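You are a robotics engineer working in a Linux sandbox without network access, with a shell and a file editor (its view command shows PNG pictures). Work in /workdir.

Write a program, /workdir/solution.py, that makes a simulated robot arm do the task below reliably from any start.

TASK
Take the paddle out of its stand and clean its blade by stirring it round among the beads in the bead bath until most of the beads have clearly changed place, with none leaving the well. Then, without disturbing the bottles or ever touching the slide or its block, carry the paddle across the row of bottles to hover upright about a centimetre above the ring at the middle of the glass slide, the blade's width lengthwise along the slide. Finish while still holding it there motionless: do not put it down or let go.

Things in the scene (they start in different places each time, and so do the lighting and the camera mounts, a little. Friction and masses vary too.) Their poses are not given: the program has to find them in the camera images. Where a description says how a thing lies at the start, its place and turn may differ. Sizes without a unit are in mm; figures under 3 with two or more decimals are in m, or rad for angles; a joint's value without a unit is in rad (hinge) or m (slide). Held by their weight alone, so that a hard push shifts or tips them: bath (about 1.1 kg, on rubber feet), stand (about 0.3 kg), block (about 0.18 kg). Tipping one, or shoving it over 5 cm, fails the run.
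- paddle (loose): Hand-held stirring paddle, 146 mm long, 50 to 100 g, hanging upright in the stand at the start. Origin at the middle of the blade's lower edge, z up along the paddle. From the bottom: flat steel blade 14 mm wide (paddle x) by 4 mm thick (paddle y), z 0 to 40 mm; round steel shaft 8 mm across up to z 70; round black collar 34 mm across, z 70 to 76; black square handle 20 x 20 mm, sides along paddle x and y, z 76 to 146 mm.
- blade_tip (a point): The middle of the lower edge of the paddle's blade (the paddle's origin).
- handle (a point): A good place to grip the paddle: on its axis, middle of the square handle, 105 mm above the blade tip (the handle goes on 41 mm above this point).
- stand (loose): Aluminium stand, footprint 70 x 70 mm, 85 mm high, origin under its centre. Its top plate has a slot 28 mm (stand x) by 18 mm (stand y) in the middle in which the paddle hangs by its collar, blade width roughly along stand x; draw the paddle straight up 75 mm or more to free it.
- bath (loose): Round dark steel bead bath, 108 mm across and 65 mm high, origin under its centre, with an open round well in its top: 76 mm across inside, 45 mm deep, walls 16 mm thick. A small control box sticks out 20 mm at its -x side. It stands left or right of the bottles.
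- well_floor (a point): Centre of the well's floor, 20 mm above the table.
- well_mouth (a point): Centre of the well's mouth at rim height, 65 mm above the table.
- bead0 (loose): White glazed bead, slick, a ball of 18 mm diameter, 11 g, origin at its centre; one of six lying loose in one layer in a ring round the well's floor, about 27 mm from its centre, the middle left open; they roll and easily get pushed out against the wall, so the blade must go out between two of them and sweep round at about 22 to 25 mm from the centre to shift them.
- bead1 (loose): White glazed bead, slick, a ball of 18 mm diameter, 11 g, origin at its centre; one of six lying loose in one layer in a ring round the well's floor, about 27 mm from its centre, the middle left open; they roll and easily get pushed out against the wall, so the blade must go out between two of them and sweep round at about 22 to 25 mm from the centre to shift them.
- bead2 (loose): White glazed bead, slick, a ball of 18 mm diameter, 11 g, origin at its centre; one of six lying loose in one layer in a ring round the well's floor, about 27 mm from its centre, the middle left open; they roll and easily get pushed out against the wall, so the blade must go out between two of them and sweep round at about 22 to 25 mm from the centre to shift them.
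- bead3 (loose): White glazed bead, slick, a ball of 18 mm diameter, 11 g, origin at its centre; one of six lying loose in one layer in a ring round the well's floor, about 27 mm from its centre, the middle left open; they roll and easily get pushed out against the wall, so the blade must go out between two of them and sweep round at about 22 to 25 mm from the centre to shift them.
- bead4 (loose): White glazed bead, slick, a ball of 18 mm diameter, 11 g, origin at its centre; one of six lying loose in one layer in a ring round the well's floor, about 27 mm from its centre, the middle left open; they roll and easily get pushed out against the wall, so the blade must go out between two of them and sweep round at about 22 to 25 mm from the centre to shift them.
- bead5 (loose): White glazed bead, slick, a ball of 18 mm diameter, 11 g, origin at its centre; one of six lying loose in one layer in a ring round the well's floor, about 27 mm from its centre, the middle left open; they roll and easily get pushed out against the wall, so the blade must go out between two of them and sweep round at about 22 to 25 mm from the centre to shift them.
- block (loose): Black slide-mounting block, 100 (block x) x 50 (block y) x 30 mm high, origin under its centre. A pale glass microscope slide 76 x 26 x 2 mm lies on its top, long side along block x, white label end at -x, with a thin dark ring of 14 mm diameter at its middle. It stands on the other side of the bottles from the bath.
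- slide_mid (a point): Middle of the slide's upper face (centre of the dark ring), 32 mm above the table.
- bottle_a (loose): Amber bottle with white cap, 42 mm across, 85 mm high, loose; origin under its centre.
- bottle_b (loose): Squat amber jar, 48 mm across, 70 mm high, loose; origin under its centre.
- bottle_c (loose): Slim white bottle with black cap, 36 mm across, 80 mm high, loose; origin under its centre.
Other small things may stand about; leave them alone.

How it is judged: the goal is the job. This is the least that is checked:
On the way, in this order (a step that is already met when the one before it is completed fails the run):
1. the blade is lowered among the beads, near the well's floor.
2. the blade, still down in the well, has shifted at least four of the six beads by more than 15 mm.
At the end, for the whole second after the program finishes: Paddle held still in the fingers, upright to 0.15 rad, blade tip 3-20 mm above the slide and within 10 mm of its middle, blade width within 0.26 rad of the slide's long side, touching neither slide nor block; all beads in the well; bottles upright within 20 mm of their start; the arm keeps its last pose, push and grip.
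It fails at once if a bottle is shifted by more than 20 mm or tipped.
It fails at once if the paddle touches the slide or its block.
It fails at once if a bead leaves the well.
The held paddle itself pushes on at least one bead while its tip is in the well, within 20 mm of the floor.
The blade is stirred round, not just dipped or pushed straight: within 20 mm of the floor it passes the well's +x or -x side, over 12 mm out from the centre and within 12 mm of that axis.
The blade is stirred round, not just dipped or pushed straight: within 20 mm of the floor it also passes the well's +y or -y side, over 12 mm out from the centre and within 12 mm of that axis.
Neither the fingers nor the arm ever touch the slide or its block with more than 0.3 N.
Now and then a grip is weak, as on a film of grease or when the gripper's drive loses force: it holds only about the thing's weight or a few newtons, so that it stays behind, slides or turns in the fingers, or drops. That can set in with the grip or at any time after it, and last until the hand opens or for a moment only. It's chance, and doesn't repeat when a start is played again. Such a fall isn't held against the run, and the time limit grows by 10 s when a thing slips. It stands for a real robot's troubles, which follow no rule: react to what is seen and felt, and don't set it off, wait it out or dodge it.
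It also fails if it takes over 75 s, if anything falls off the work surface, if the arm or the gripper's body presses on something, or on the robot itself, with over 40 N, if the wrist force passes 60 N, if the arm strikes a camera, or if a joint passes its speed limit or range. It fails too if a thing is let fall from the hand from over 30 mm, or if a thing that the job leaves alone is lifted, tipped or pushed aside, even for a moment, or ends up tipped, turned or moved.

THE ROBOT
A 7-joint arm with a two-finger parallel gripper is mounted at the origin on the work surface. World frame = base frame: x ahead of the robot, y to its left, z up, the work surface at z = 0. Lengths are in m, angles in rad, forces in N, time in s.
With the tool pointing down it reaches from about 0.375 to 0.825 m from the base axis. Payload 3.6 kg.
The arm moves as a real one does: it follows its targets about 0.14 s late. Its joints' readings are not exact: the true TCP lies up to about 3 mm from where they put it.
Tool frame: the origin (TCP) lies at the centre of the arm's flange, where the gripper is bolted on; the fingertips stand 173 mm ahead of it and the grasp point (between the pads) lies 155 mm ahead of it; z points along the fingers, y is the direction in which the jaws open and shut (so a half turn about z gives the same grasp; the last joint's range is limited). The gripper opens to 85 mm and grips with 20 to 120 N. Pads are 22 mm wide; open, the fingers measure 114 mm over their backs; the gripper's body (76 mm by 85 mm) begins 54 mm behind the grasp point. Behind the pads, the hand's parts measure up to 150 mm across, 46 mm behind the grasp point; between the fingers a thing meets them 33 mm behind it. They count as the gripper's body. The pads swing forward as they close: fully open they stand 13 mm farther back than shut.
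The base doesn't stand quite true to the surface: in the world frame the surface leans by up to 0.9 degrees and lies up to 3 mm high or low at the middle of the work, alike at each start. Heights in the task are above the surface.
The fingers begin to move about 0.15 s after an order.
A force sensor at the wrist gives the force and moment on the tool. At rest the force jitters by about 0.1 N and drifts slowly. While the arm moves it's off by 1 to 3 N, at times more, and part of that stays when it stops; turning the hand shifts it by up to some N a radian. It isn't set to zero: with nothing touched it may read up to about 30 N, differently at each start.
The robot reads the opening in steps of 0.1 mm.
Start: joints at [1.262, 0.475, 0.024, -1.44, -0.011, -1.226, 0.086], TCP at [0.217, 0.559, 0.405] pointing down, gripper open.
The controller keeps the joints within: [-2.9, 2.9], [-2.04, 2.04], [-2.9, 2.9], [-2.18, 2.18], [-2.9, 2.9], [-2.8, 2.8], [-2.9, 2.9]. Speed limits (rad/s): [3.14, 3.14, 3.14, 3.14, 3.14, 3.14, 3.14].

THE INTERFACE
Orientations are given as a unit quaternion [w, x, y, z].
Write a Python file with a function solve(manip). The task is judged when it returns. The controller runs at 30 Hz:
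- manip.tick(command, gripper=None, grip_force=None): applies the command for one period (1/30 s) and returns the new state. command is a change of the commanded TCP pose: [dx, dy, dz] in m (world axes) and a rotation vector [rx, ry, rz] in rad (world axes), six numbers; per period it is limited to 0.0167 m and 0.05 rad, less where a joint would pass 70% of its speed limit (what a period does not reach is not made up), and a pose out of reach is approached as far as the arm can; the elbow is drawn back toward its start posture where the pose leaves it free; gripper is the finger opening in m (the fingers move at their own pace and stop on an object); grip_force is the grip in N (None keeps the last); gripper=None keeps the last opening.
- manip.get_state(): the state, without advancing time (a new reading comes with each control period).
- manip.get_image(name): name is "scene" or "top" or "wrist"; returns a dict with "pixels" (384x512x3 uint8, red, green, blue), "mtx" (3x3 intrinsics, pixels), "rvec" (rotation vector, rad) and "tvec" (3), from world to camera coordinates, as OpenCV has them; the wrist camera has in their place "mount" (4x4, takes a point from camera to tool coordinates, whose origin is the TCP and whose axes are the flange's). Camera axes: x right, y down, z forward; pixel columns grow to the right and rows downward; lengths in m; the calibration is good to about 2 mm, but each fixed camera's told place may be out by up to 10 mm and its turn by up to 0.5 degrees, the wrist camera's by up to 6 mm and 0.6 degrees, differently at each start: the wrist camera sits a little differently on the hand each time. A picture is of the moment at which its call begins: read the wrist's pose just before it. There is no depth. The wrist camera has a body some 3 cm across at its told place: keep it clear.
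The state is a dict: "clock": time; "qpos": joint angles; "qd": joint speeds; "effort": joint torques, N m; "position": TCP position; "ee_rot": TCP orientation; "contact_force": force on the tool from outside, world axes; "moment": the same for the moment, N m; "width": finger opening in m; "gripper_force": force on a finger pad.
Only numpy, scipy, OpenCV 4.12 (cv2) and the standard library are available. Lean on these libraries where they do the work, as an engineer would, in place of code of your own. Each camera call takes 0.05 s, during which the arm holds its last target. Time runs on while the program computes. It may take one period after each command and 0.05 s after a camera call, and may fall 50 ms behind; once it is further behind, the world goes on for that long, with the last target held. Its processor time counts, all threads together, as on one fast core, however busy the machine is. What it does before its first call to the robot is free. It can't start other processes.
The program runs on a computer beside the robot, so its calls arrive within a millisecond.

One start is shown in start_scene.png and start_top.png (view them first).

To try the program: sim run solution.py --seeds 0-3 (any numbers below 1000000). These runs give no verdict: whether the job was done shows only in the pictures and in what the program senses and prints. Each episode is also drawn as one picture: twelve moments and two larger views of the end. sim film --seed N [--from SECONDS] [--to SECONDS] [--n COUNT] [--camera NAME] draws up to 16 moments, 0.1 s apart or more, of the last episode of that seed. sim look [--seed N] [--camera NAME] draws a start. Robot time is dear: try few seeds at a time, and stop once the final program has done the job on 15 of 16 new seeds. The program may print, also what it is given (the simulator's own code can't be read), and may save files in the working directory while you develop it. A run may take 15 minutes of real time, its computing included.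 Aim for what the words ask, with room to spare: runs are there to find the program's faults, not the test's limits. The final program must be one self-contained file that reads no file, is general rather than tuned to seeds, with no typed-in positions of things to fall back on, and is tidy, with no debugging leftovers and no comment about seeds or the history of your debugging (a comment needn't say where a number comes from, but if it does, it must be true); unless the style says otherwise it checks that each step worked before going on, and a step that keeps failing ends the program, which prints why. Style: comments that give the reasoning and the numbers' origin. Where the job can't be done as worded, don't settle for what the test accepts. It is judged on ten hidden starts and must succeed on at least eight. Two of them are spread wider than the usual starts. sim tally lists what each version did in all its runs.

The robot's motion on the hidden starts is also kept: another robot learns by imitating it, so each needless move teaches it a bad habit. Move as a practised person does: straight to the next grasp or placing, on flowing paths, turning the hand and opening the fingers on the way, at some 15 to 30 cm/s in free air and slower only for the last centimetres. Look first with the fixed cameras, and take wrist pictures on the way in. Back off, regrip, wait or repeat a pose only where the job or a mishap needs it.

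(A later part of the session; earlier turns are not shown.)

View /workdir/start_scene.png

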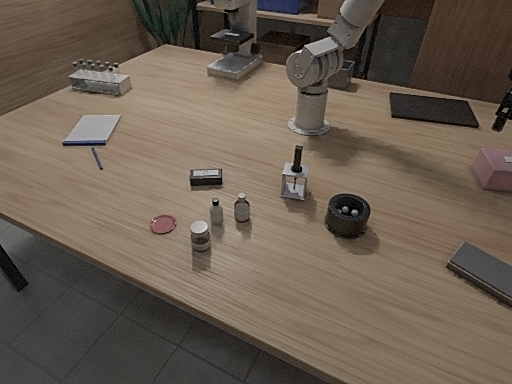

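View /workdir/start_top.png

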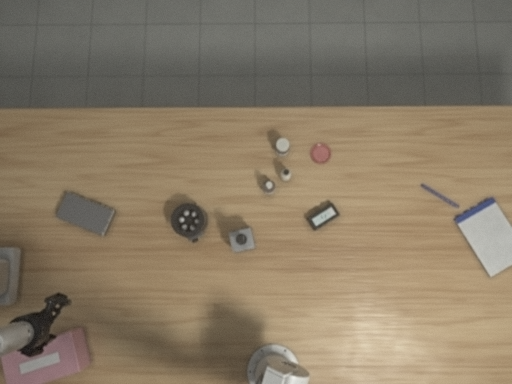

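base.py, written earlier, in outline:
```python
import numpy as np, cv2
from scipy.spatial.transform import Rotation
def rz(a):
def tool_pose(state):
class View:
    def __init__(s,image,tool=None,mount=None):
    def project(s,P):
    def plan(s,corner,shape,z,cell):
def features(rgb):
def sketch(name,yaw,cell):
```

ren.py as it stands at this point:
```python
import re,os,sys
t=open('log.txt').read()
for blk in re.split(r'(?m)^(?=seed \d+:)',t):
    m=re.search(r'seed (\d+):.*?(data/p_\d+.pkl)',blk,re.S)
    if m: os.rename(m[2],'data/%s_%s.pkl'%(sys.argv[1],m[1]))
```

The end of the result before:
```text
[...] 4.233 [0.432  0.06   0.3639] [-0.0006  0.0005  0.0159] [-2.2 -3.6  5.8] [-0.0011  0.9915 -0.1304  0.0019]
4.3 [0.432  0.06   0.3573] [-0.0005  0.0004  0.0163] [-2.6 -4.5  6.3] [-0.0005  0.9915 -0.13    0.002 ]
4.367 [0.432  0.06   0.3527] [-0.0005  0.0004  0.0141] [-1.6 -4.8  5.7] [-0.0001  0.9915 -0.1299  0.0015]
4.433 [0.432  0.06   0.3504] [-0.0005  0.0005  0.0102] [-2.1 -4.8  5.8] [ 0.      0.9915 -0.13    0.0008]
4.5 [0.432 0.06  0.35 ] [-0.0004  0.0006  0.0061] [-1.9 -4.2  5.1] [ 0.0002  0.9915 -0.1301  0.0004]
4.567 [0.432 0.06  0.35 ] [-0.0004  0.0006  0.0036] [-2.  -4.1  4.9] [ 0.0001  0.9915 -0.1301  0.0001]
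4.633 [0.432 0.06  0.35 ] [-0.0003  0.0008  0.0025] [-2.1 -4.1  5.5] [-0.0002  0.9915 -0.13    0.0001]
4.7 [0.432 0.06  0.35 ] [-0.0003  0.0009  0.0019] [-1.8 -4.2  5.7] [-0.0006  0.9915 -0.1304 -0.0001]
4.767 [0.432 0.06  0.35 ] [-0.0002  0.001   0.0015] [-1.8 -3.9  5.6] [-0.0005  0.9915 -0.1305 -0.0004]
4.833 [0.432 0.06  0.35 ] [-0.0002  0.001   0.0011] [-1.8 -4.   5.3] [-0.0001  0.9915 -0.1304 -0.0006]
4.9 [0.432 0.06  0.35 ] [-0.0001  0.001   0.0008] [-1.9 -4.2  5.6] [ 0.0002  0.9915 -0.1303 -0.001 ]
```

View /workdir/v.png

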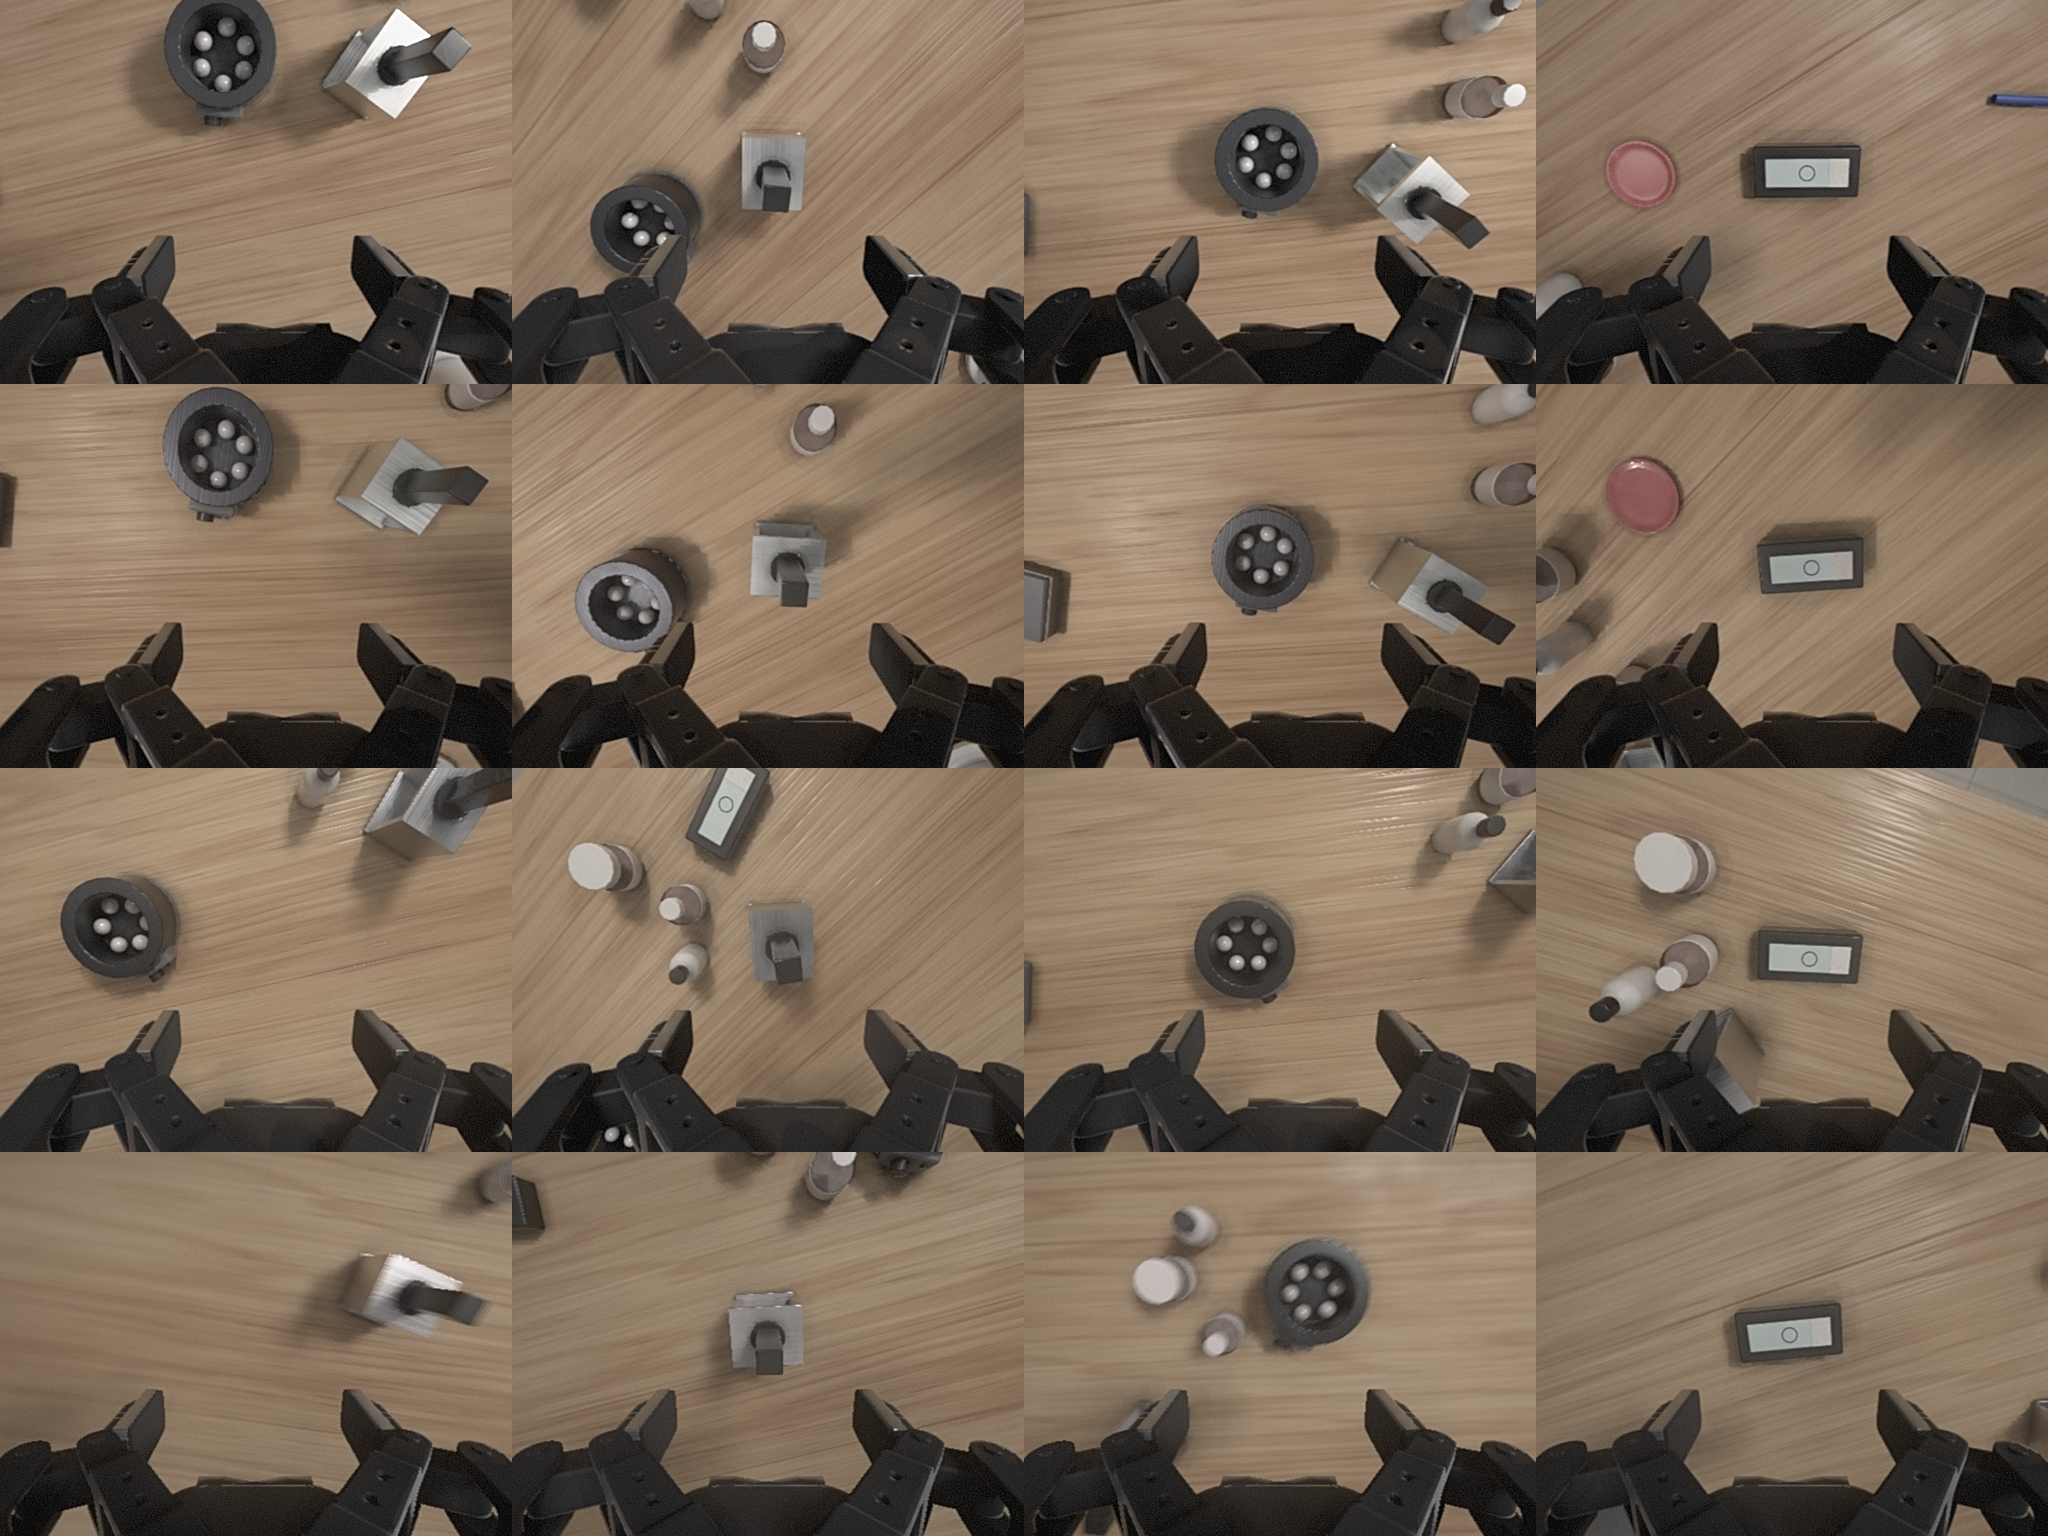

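```bash
cd /workdir; python3 - <<'E'
import pickle,cv2,numpy as np
rows=[]
for s in range(12,16):
    r=pickle.load(open(f'/workdir/data/fly_{s}.pkl','rb')); P=r['pics']
    rows.append(np.hstack([cv2.resize(P[i][1]['pixels'][95:255,180:340,::-1],None,fx=3,fy=3,interpolation=cv2.INTER_CUBIC) for i in (3,6,12,-1)]))
cv2.imwrite('/workdir/v.png',np.vstack(rows))
E
```

View /workdir/v.png

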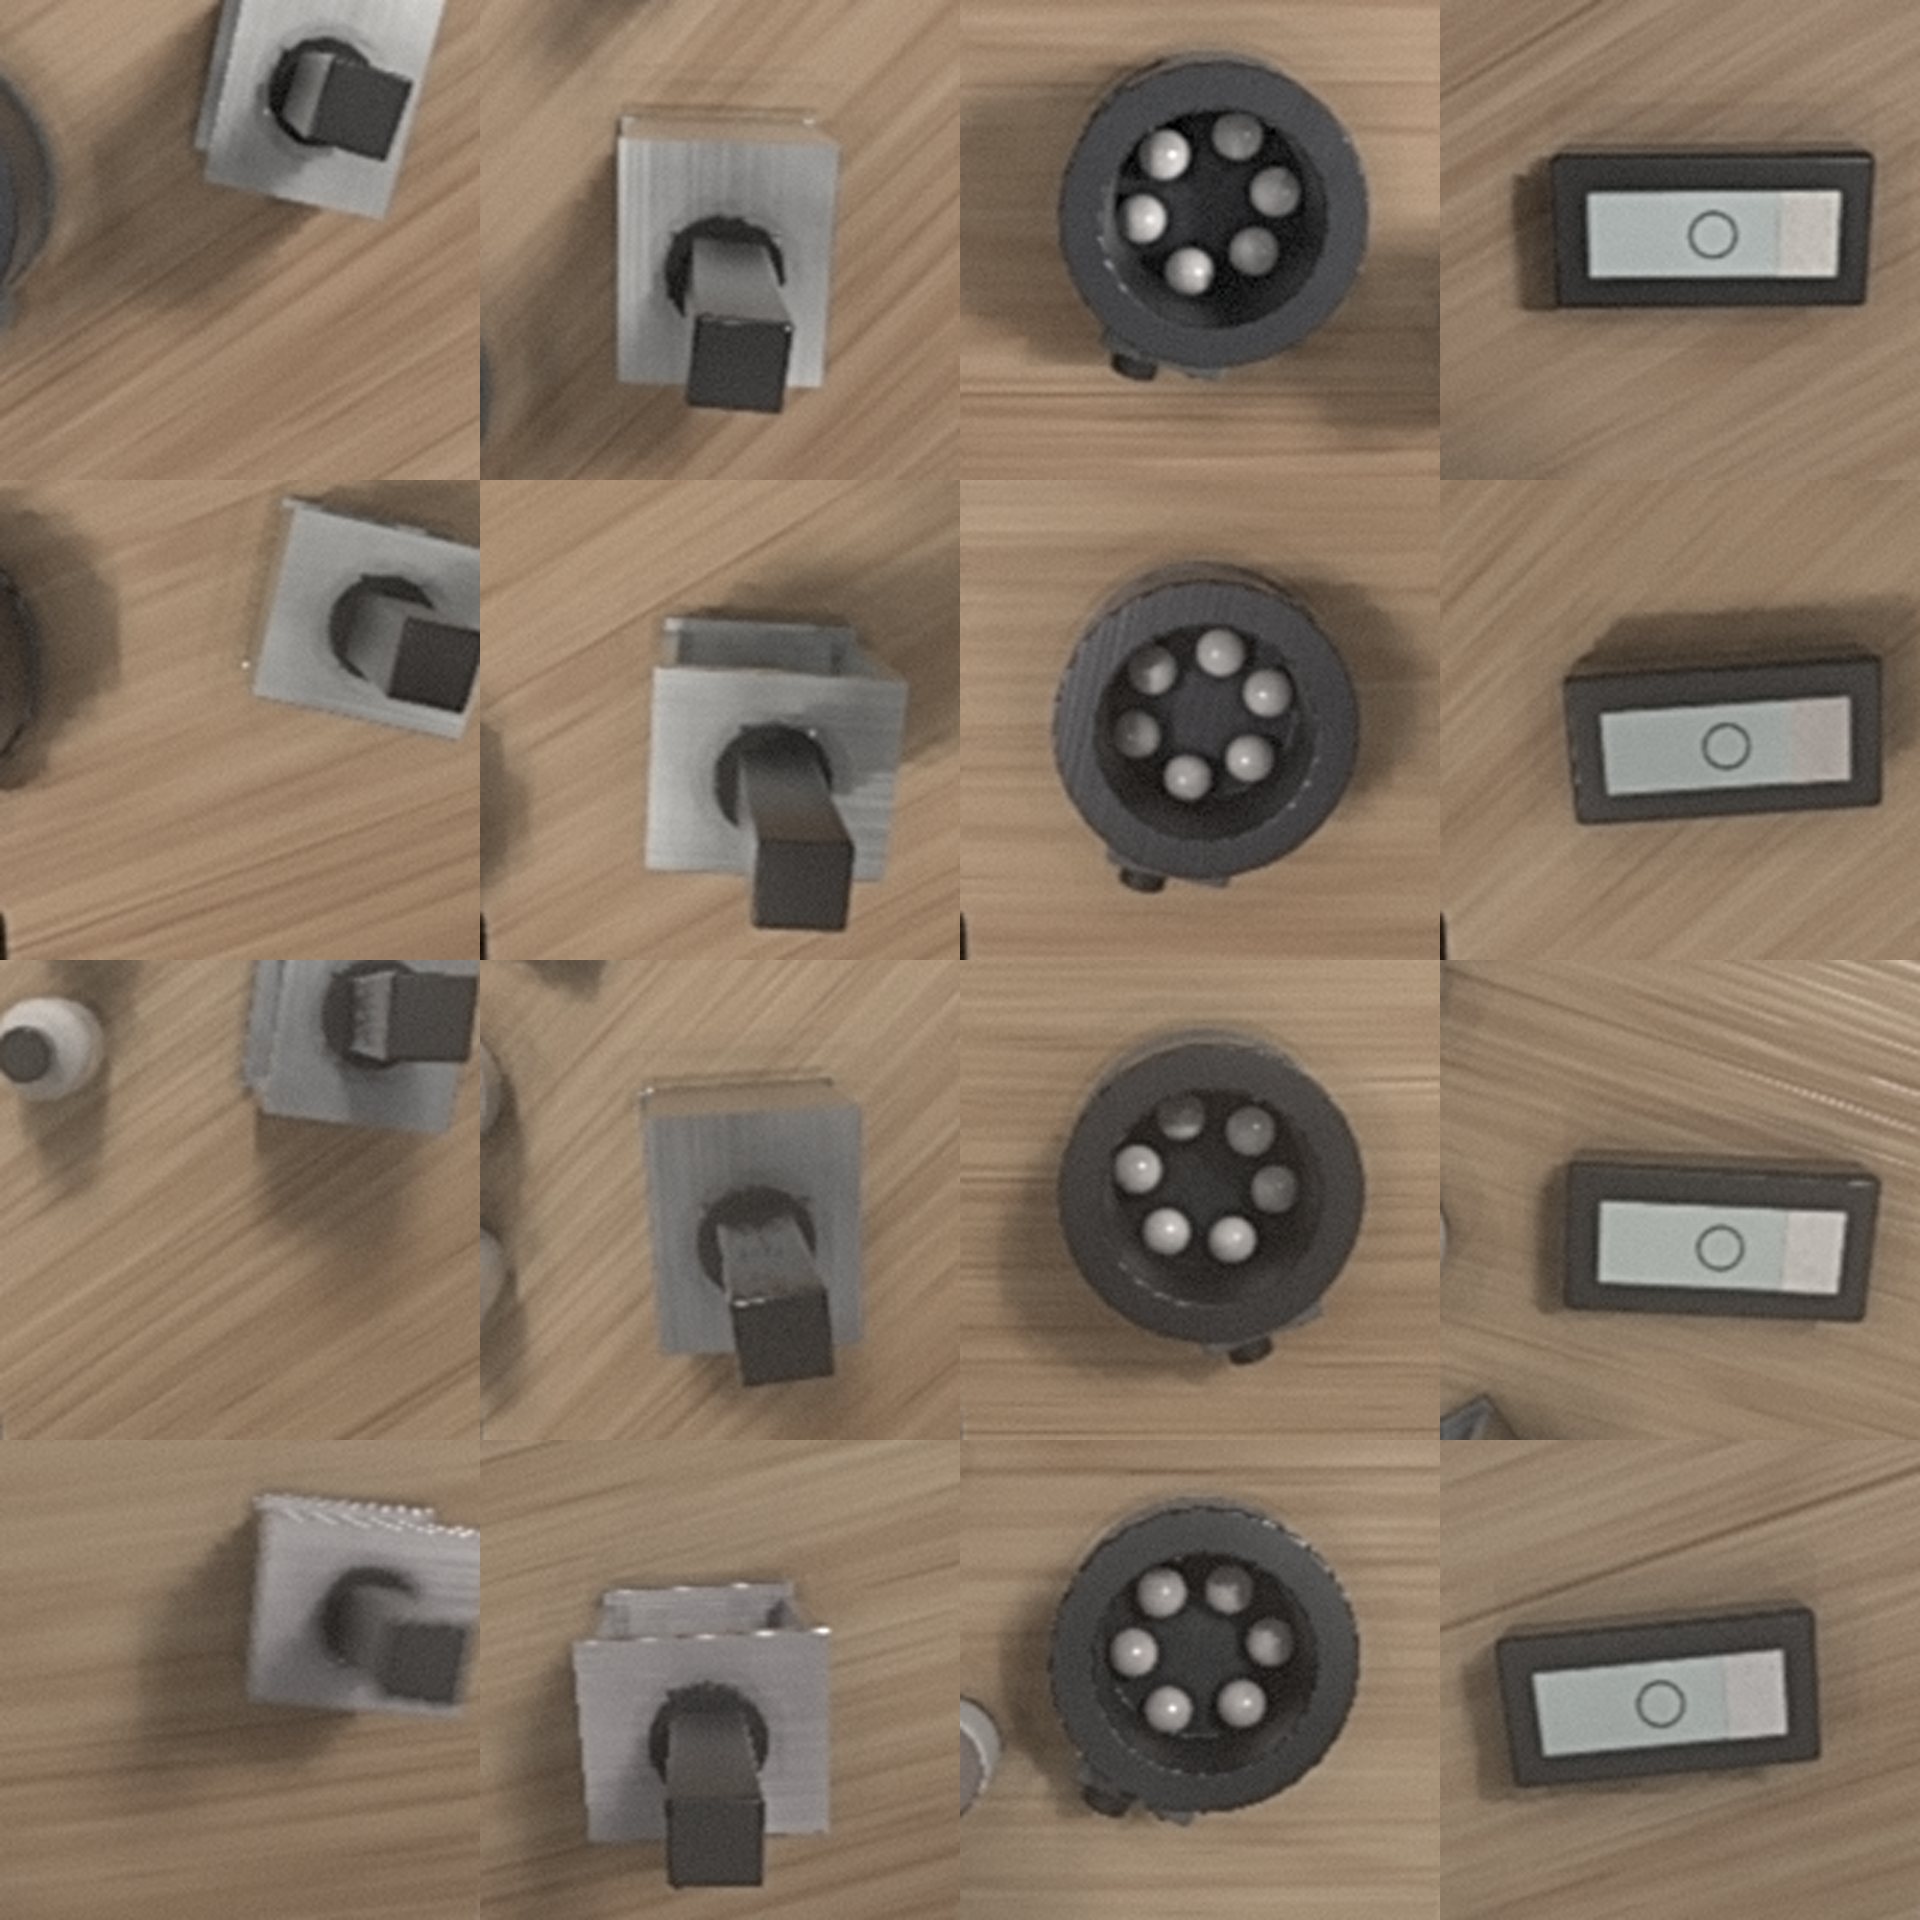

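```bash
cd /workdir; cat > edge.py <<'E'
from base import *
from scipy.optimize import least_squares
def shade(rgb):
    f=rgb.astype(np.float32)
    return np.dstack([np.sqrt(f.mean(2)+4), 12*np.log((f[...,0]+20)/(f[...,2]+20))]).astype(np.float32)
def line(a,b,n):
    a,b=np.array(a,float),np.array(b,float); u=np.linspace(.1,.9,n)[:,None]
    return np.hstack([a+u*(b-a),np.tile((b-a)/np.linalg.norm(b-a),(n,1))])
def rect(a,b,z,n):
    c=[(a/2,b/2,z),(-a/2,b/2,z),(-a/2,-b/2,z),(a/2,-b/2,z)]
    return np.vstack([line(c[i],c[(i+1)%4],n) for i in range(4)])
def circle(r,z,n,a0=0,a1=2*np.pi):
    a=a0+(np.arange(n)+.5)/n*(a1-a0); c,s=np.cos(a),np.sin(a)
    return np.c_[r*c,r*s,np.full(n,z),-s,c,0*a]
def snap(img,uv,tan,reach):
    nor=np.c_[tan[:,1],-tan[:,0]]
    s=np.arange(-reach-1.,reach+1.01,.5)
    prof=0
    for k in (-1.5,0,1.5):
        q=(uv[:,None]+k*tan[:,None]+s[None,:,None]*nor[:,None]).astype(np.float32)
        prof=prof+cv2.remap(img,q[...,0],q[...,1],cv2.INTER_LINEAR,borderMode=cv2.BORDER_REPLICATE)/3
    g=np.linalg.norm(prof[:,3:]-prof[:,:-3],axis=2); s=(s[3:]+s[:-3])/2
    i=1+np.argmax((g*np.exp(-.5*(s/reach)**2))[:,1:-1],1); k=np.arange(len(uv))
    a,b,c=g[k,i-1],g[k,i],g[k,i+1]
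    off=s[i]+.5*np.clip(.5*(a-c)/np.minimum(a-2*b+c,-1e-6),-1,1)
    return uv+off[:,None]*nor,nor,b
def fit(img,proj,edges,x0,sigma,reaches=(6,3,2),start=None):
    x0=np.array(x0,float); sigma=np.array(sigma,float); u=np.zeros(len(x0)) if start is None else (np.array(start)-x0)/sigma
    P=edges[:,:3]
    for reach in reaches:
        x=x0+u*sigma; uv=proj(x,P); t=proj(x,P+1e-4*edges[:,3:])-uv; t/=np.linalg.norm(t,axis=1)[:,None]
        hit,nor,g=snap(img,uv,t,reach); w=np.clip(g/1.5,0,1)
        res=lambda u:((proj(x0+u*sigma,P)-hit)*nor).sum(1)
        u=least_squares(lambda u:np.r_[w*res(u),.5*u],u,loss='cauchy',f_scale=reach/4,max_nfev=6,ftol=1e-3).x
    r=res(u)
    return x0+u*sigma,np.mean((abs(r)<.8)&(g>.7)),r
def draw(rgb,uv,box,f=4):
    x0,y0,x1,y1=box; im=cv2.resize(np.ascontiguousarray(rgb[y0:y1,x0:x1,::-1]),None,fx=f,fy=f,interpolation=cv2.INTER_CUBIC)
    for p in uv: cv2.circle(im,(int((p[0]-x0+.5)*f),int((p[1]-y0+.5)*f)),1,(0,255,0),-1)
    return im
def moved(mount,x):
    M=mount.copy(); M[:3,3]+=x[:3]; M[:3,:3]=cv2.Rodrigues(np.array(x[3:6]))[0]@M[:3,:3]; return M
E
cat > t2.py <<'E'
from edge import *
import pickle
np.set_printoptions(precision=2,suppress=True,linewidth=200)
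def pads(w,z=.160,h=.011,th=.0075):
    E=[]
    for s in (1,-1):
        y=s*w/2
        E+=[line((-h,y,z),(h,y,z),10),line((h,y,z),(h,y+s*th,z),6),line((-h,y,z),(-h,y,z-.02),8),line((h,y+s*th,z),(h,y+s*th,z-.008),4)]
    return np.vstack(E)
ims=[];X=[]
for s in range(16):
    d=pickle.load(open(f'data/start_{s}.pkl','rb')); w=d['wrist']; img=shade(w['pixels'])
    proj=lambda x,P:View(w,np.eye(4),moved(w['mount'],x)).project(P)
    E=pads(d['state']['width'])
    x,q,r=fit(img,proj,E,np.zeros(6),[.003]*3+[.005]*3,(16,8,3,2))
    print(s,x[:3]*1e3,np.degrees(x[3:]),q,np.std(r)); X.append(x)
    ims.append(draw(w['pixels'],proj(x,E[:,:3]),(130,225,390,315),3.5))
print(np.mean(X,0)*1e3,np.std(X,0)*1e3)
cv2.imwrite('v.png',np.vstack([np.hstack(ims[i:i+2]) for i in range(0,8,2)]))
E
python3 t2.py
```

View /workdir/v.png

```text
0 [-10.75  -0.95  -4.97] [-0.09  6.91  0.26] 0.6785714285714286 0.8309665754595064
1 [-14.43   4.75  -6.28] [-0.07  8.04  0.13] 0.75 0.7224019447745194
2 [-8.24 -0.57 -6.43] [ 0.08  6.15 -0.36] 0.7678571428571429 0.7002109176916961
3 [-16.15   0.39  -4.14] [-0.04  7.7   0.08] 0.7857142857142857 0.7431070835066221
4 [-0.12  0.46 -3.72] [-0.21  0.06  0.27] 0.6607142857142857 1.1066350972163665
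5 [-3.12 -0.88 -1.53] [ 0.03  0.03 -0.27] 0.6785714285714286 1.099029819142126
6 [-17.94  -1.04  -3.37] [-0.04  8.87  0.16] 0.7321428571428571 0.8059852876574606
7 [-18.01   2.33  -5.92] [-0.04  8.65  0.19] 0.7857142857142857 0.7429099933947612
8 [-16.01   2.37  -6.01] [ 0.08  8.33 -0.48] 0.7678571428571429 0.800760485308806
9 [-15.7   -1.47  -5.57] [0.06 7.64 0.03] 0.6785714285714286 0.719889508285348
10 [-14.25   4.36 -10.04] [-0.1   8.16  0.17] 0.7857142857142857 0.7406912773046729
11 [-13.56  -0.6   -9.66] [ 0.21  8.5  -0.13] 0.7857142857142857 0.8037303377636249
12 [-16.37   0.92  -2.3 ] [ 0.03  7.16 -0.13] 0.8035714285714286 0.7675242737295294
13 [-14.48  -1.83  -3.79] [ 0.28  7.22 -0.16] 0.75 0.7615386860291234
14 [-13.65  -0.64  -6.49] [0.01 7.85 0.08] 0.8035714285714286 0.6889118749323878
15 [-16.69   5.86  -3.17] [-0.04  7.74 -0.07] 0.8035714285714286 0.7129443468087155
[-13.09   0.84  -5.21   0.17 118.92  -0.26] [ 4.99  2.32  2.29  2.02 46.14  3.79]
```

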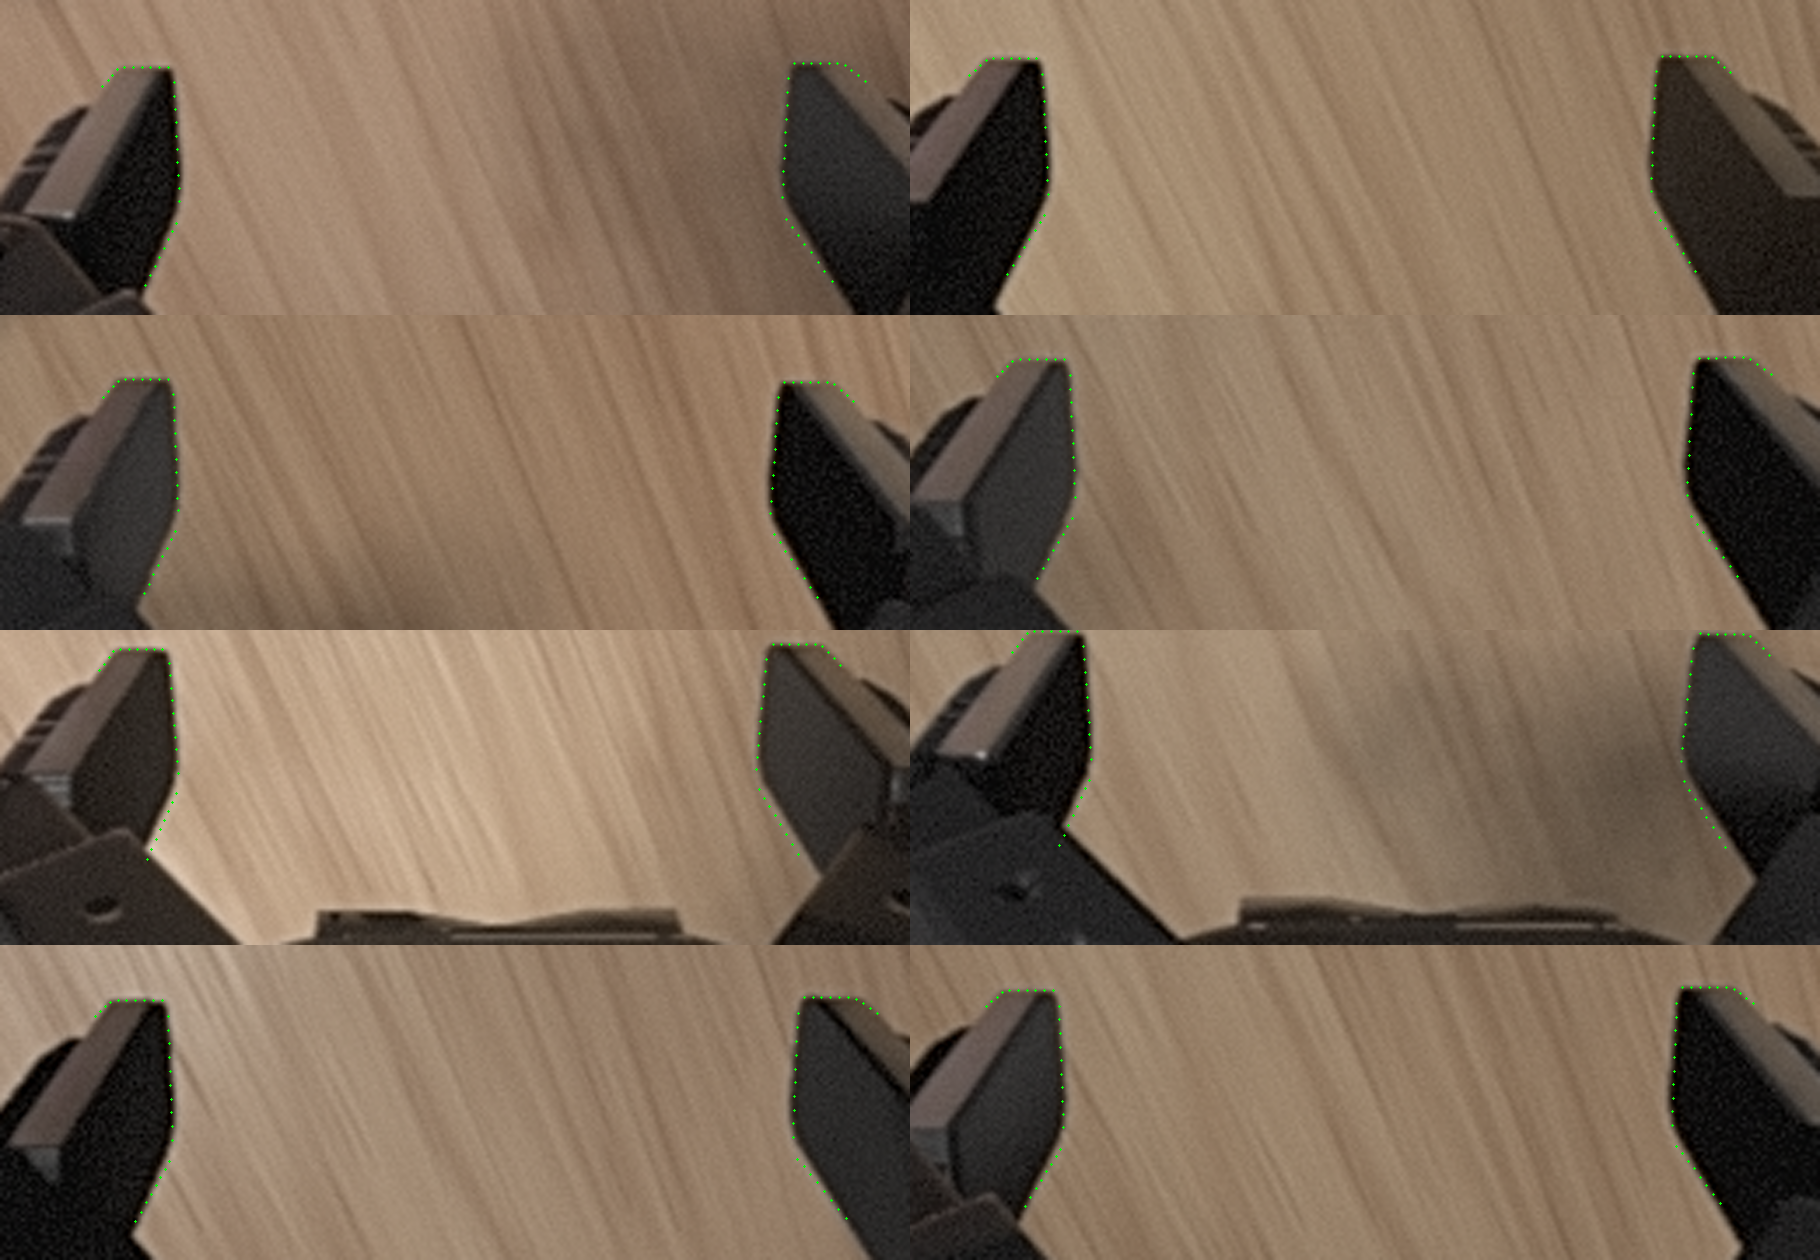

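```bash
cd /workdir; python3 - <<'E'
s=open('edge.py').read()
s=s.replace("""        u=least_squares(lambda u:np.r_[w*res(u),.5*u],u,loss='cauchy',f_scale=reach/4,max_nfev=6,ftol=1e-3).x
""","""        soft=lambda r,c=reach/4:np.sign(r)*c*np.sqrt(np.log1p((r/c)**2))
        u=least_squares(lambda u:np.r_[w*soft(res(u)),u],u,method='lm',max_nfev=5*(len(u)+1),ftol=1e-3).x
""")
open('edge.py','w').write(s)
E
cat > t2.py <<'E'
from edge import *
import pickle
np.set_printoptions(precision=2,suppress=True,linewidth=200)
def pads(g):
    y0,z,hf,hb,th,yb=g
    E=[]
    for s in (1,-1):
        y=s*y0
        E+=[line((-hb,y,z),(hf,y,z),10),line((hf,y,z),(hf,y+s*th,z),6),line((-hb,y,z),(-hb,y+s*yb,z-.014),6)]
    return np.vstack(E)
D=[pickle.load(open(f'data/start_{s}.pkl','rb'))['wrist'] for s in range(16)]
g=np.array([.0427,.162,.011,.011,.0065,0])
for it in range(3):
  X=[];H=[];ims=[]
  for s,w in enumerate(D):
    img=shade(w['pixels'])
    proj=lambda x,P:View(w,np.eye(4),moved(w['mount'],x)).project(P)
    E=pads(g)
    x,q,r=fit(img,proj,E,np.zeros(6),[.003]*3+[.005]*3,(16,8,3,2))
    uv=proj(x,E[:,:3]); t=proj(x,E[:,:3]+1e-4*E[:,3:])-uv; t/=np.linalg.norm(t,axis=1)[:,None]
    H.append(snap(img,uv,t,3)); X.append(x)
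    if it==2: print(s,x[:3]*1e3,np.degrees(x[3:]),q,np.std(r))
    ims.append(draw(w['pixels'],uv,(130,225,390,315),3.5))
  def f(p):
    E=pads(p[:6]*1e-3); o=[]
    for s,w in enumerate(D):
        x=p[6+6*s:12+6*s]*1e-3
        o+=[((View(w,np.eye(4),moved(w['mount'],x)).project(E[:,:3])-H[s][0])*H[s][1]).sum(1),x/([.003]*3+[.005]*3)]
    return np.concatenate(o)
  p=least_squares(f,np.r_[g,np.ravel(X)]*1e3,max_nfev=8).x; g=p[:6]*1e-3; print(g*1e3)
print(np.mean(X,0)*1e3,np.std(X,0)*1e3)
cv2.imwrite('v.png',np.vstack([np.hstack(ims[i:i+2]) for i in range(0,8,2)]))
E
python3 t2.py
```

```text
[ 31.4  124.41  24.57 -10.04  71.69  -0.06]
[ 31.95 126.18  23.7   -9.19 737.72  -0.21]
0 [1.66 0.74 0.55] [-0.13  0.03  0.16] 0.7272727272727273 0.816568031798048
1 [1.06 4.97 0.16] [-0.12  0.02 -0.02] 0.7272727272727273 0.7889140149470975
2 [ 2.69  1.36 -1.08] [ 0.12  0.03 -0.25] 0.7272727272727273 0.6089091542506851
3 [-0.91  1.81  1.31] [-0.06 -0.    0.  ] 0.7272727272727273 0.6479224467955336
4 [-1.47  1.98 -4.06] [-0.12 -0.05  0.11] 0.7272727272727273 0.5064165959335235
5 [-3.08  1.01 -2.48] [ 0.29 -0.06 -0.78] 0.6136363636363636 1.0408415454290503
6 [-0.52  0.71  2.66] [-0.01  0.03 -0.1 ] 0.8181818181818182 0.45955636075494116
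7 [-0.62  3.1   0.62] [ 0.    0.01 -0.18] 0.8409090909090909 0.4632586603955141
8 [0.09 3.58 0.59] [-0.02  0.   -0.02] 0.6363636363636364 0.5824783837826678
9 [-0.44  0.34  0.2 ] [ 0.03 -0.   -0.11] 0.7272727272727273 0.5740420767918669
10 [ 1.71  4.72 -2.38] [-0.12  0.01  0.02] 0.7045454545454546 0.6044582036560556
11 [ 2.58  0.9  -1.75] [ 0.1   0.02 -0.18] 0.7045454545454546 1.9324466681664347
12 [-2.03  2.33  2.15] [-0.02 -0.01 -0.01] 0.7272727272727273 0.5390573816210792
13 [-0.45 -0.29  1.31] [ 0.24  0.02 -0.56] 0.7727272727272727 0.7342355192654391
14 [ 1.39  0.89 -0.16] [ 0.08  0.03 -0.29] 0.75 0.7725082884957123
15 [-1.22  5.9   1.91] [-0.1   0.   -0.06] 0.7272727272727273 0.497436757725052
[  30.86  122.94   25.15  -11.32 2130.69   -0.28]
[ 0.03  2.13 -0.03  0.19  0.09 -2.48] [1.62 1.77 1.81 2.15 0.44 4.1 ]
```

```bash
cd /workdir; cat > cal_tail.py <<'E'
import pickle,time
def solve(manip):
    st=manip.get_state(); top=manip.get_image('top'); v=View(top)
    rec={'top':top,'pics':[]}
    rec['pics'].append((manip.get_state(),manip.get_image('wrist'),'start'))
    ob={n:search(v,n,(.24,-.56),(160,280),.004,YAWS[n]) for n in TOP}; rec['ob']=ob
    R0=tool_pose(st)[:3,:3]
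    cur=np.r_[st['position'],np.arctan2(R0[1,0],R0[0,0]),0,0]
    rot=lambda c:Rotation.from_euler('ZYX',c[3:])
    def go(goal,T):
        nonlocal cur
        a=cur.copy(); n=int(T*30)
        for i in range(1,n+11):
            u=min(i/n,1); p=a+(goal-a)*(u*u*(3-2*u))
            manip.tick([*(p-cur)[:3],*(rot(p)*rot(cur).inv()).as_rotvec()]); cur=p
        rec['pics'].append((manip.get_state(),manip.get_image('wrist'),'block'))
    b=ob['block'][1]
    go(np.r_[b,.40,1.4,0,0],2)
    for d,z,yaw,p,r in [((0,0),.34,1.4,0,0),((0,0),.34,.4,0,0),((0,0),.34,-.6,0,0),((0,0),.34,-1.5,0,0),((0,0),.36,-.6,.25,0),((0,0),.36,0,0,.3),((0,0),.36,0,0,-.3),((0,.14),.36,0,0,0),((-.09,0),.36,0,0,0),((0,-.14),.36,0,0,0),((0,0),.48,0,0,0)]:
        go(np.r_[b+d,z,yaw,p,r],1.1)
    f='data/p_%d.pkl'%int(time.time()*1e6); pickle.dump(rec,open(f,'wb')); print(f)
E
cat base.py cal_tail.py > cal.py; sim run cal.py --seeds 4,6 | tee log.txt; python3 ren.py cal
cat > t3.py <<'E'
from edge import *
import pickle
np.set_printoptions(precision=2,suppress=True,linewidth=200)
E=np.vstack([rect(.076,.026,.032,12)])
def place(x,P): return P@rz(x[3]).T+x[:3]
for s in (4,6):
    r=pickle.load(open(f'data/cal_{s}.pkl','rb')); b=r['ob']['block']; obs=[]; ims=[]
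    for st,w,tag in r['pics'][1:]:
        v=View(w,tool_pose(st)); img=shade(w['pixels'])
        sc,p,yaw,_=search(v,'block',b[1]-.1,(100,100),.002,b[2]+np.radians([-8,-4,0,4,8]))
        proj=lambda x,P:v.project(place(x,P))
        x,q,res=fit(img,proj,E,[*p,0,yaw],[.01,.01,.01,.1],(4,2,2))
        print(round(sc,2),x[:3]*1e3,np.degrees(x[3]).round(2),q,res.std().round(2),res.mean().round(2))
        uv=proj(x,E[:,:3]); t=proj(x,E[:,:3]+1e-4*E[:,3:])-uv; t/=np.linalg.norm(t,axis=1)[:,None]
        if q>.8: obs.append((st,w,snap(img,uv,t,2))); x0=x
    def f(p,mode):
        o=[]
        for st,w,(hit,nor,g) in obs:
            uv=View(w,tool_pose(st),moved(w['mount'],p[:6]*1e-3)).project(place(p[6:10]*1e-3,E[:,:3]@cv2.Rodrigues(np.r_[p[15:17]*1e-3,0])[0].T))
            K=w['mtx']; n=(uv-K[:2,2])/K[0,0]
            if mode: uv=n*(1+p[11]*1e-3+p[12]*1e-3*(n**2).sum(1,keepdims=True))*K[0,0]+K[:2,2]+p[13:15]*(mode>1)
            o.append(((uv-hit)*nor).sum(1)+p[10])
        return np.r_[np.concatenate(o),p[11:]*1e-3]
    for mode in (0,1,2):
        o=least_squares(f,np.r_[np.zeros(6),x0*1e3,np.zeros(7)],args=(mode,)); print(mode,o.x,o.fun.std())
E
python3 t3.py
```

```text
seed 4: ran (20.1 s)
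  peaks (forces smoothed over 0.04 s; joint_speed as a share of its limit): {'wrist_N': 1.65, 'joint_speed': 0.4}
  printed:
    data/p_1799218901134766.pkl
seed 6: ran (20.1 s)
  peaks (forces smoothed over 0.04 s; joint_speed as a share of its limit): {'wrist_N': 1.69, 'joint_speed': 0.4}
  printed:
    data/p_1799218901015079.pkl
seed 4 drawn, picture: /workdir/pics/film_22_4.png
seed 6 drawn, picture: /workdir/pics/film_22_6.png
2 run
0.87 [518.22 200.33  -2.84] 65.11 1.0 0.18 0.08
0.86 [518.37 200.33  -4.32] 65.12 1.0 0.17 0.08
0.84 [520.37 199.93  -4.16] 65.15 1.0 0.16 0.06
0.84 [521.17 198.26  -4.18] 65.09 1.0 0.13 0.05
0.87 [520.28 196.89  -4.24] 65.13 1.0 0.17 0.08
0.88 [520.42 200.08  -4.79] 65.07 1.0 0.13 0.05
0.87 [521.95 200.98  -4.05] 65.07 1.0 0.15 0.07
0.85 [519.41 197.94  -3.89] 64.99 1.0 0.14 0.06
0.82 [522.48 202.03  -3.29] 65.13 1.0 0.11 0.02
0.9 [519.28 200.59  -4.3 ] 65.2 1.0 0.14 0.05
0.84 [519.12 197.07  -3.17] 64.99 1.0 0.18 0.08
0.87 [520.57 199.85   0.68] 65.07 1.0 0.12 0.06
0 [  -1.91    1.15   -4.93   -1.94    4.37   12.49  519.49  198.14   -3.91 1124.24   -0.44    0.     -0.      0.      0.    -15.33    2.63] 0.10757338515075078
1 [  -1.81    1.13   -5.36   -2.      4.46   12.48  519.5   198.14   -3.96 1124.2    -0.44    1.32    1.33    0.      0.    -15.51    2.53] 0.10723559278453766
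2 [  -1.95    1.14   -4.45   -2.02    6.05   12.48  519.51  198.14   -3.91 1124.13   -0.44   -1.56    1.03    0.     -0.57  -15.79    2.25] 0.1066104760062421
0.87 [520.34 334.99   5.74] 76.55 1.0 0.19 0.11
0.87 [520.56 335.03   4.52] 76.49 1.0 0.18 0.1
0.85 [520.59 334.3    4.41] 76.55 1.0 0.13 0.07
0.85 [519.97 334.19   4.45] 76.58 1.0 0.15 0.08
0.9 [519.47 334.5    4.79] 76.69 1.0 0.21 0.13
0.84 [520.96 334.5    4.07] 76.51 1.0 0.14 0.08
0.82 [521.07 333.19   3.53] 76.55 1.0 0.11 0.07
0.84 [519.09 335.47   4.5 ] 76.43 1.0 0.14 0.09
0.83 [521.45 336.58   4.83] 76.59 1.0 0.11 0.05
0.91 [518.81 335.08   4.41] 76.57 1.0 0.15 0.08
0.81 [519.03 331.81   5.97] 76.56 1.0 0.15 0.1
0.85 [519.82 334.81   7.87] 76.51 1.0 0.12 0.1
0 [  -0.44   -0.98    4.12   -3.21    4.37    9.4   520.63  334.65   -4.   1326.61   -0.47   -0.     -0.      0.      0.    -20.08    1.33] 0.10972925930326183
1 [  -0.4    -0.99    4.04   -3.25    4.31    9.41  520.62  334.65   -4.06 1326.56   -0.47   -0.04    2.15    0.      0.    -19.85    1.35] 0.10893783622582476
2 [  -0.56   -1.11    5.05   -2.68    6.43    9.52  520.64  334.68   -3.99 1326.47   -0.47   -3.28    1.52   -0.3    -0.73  -20.07    0.4 ] 0.10671550030229532
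```

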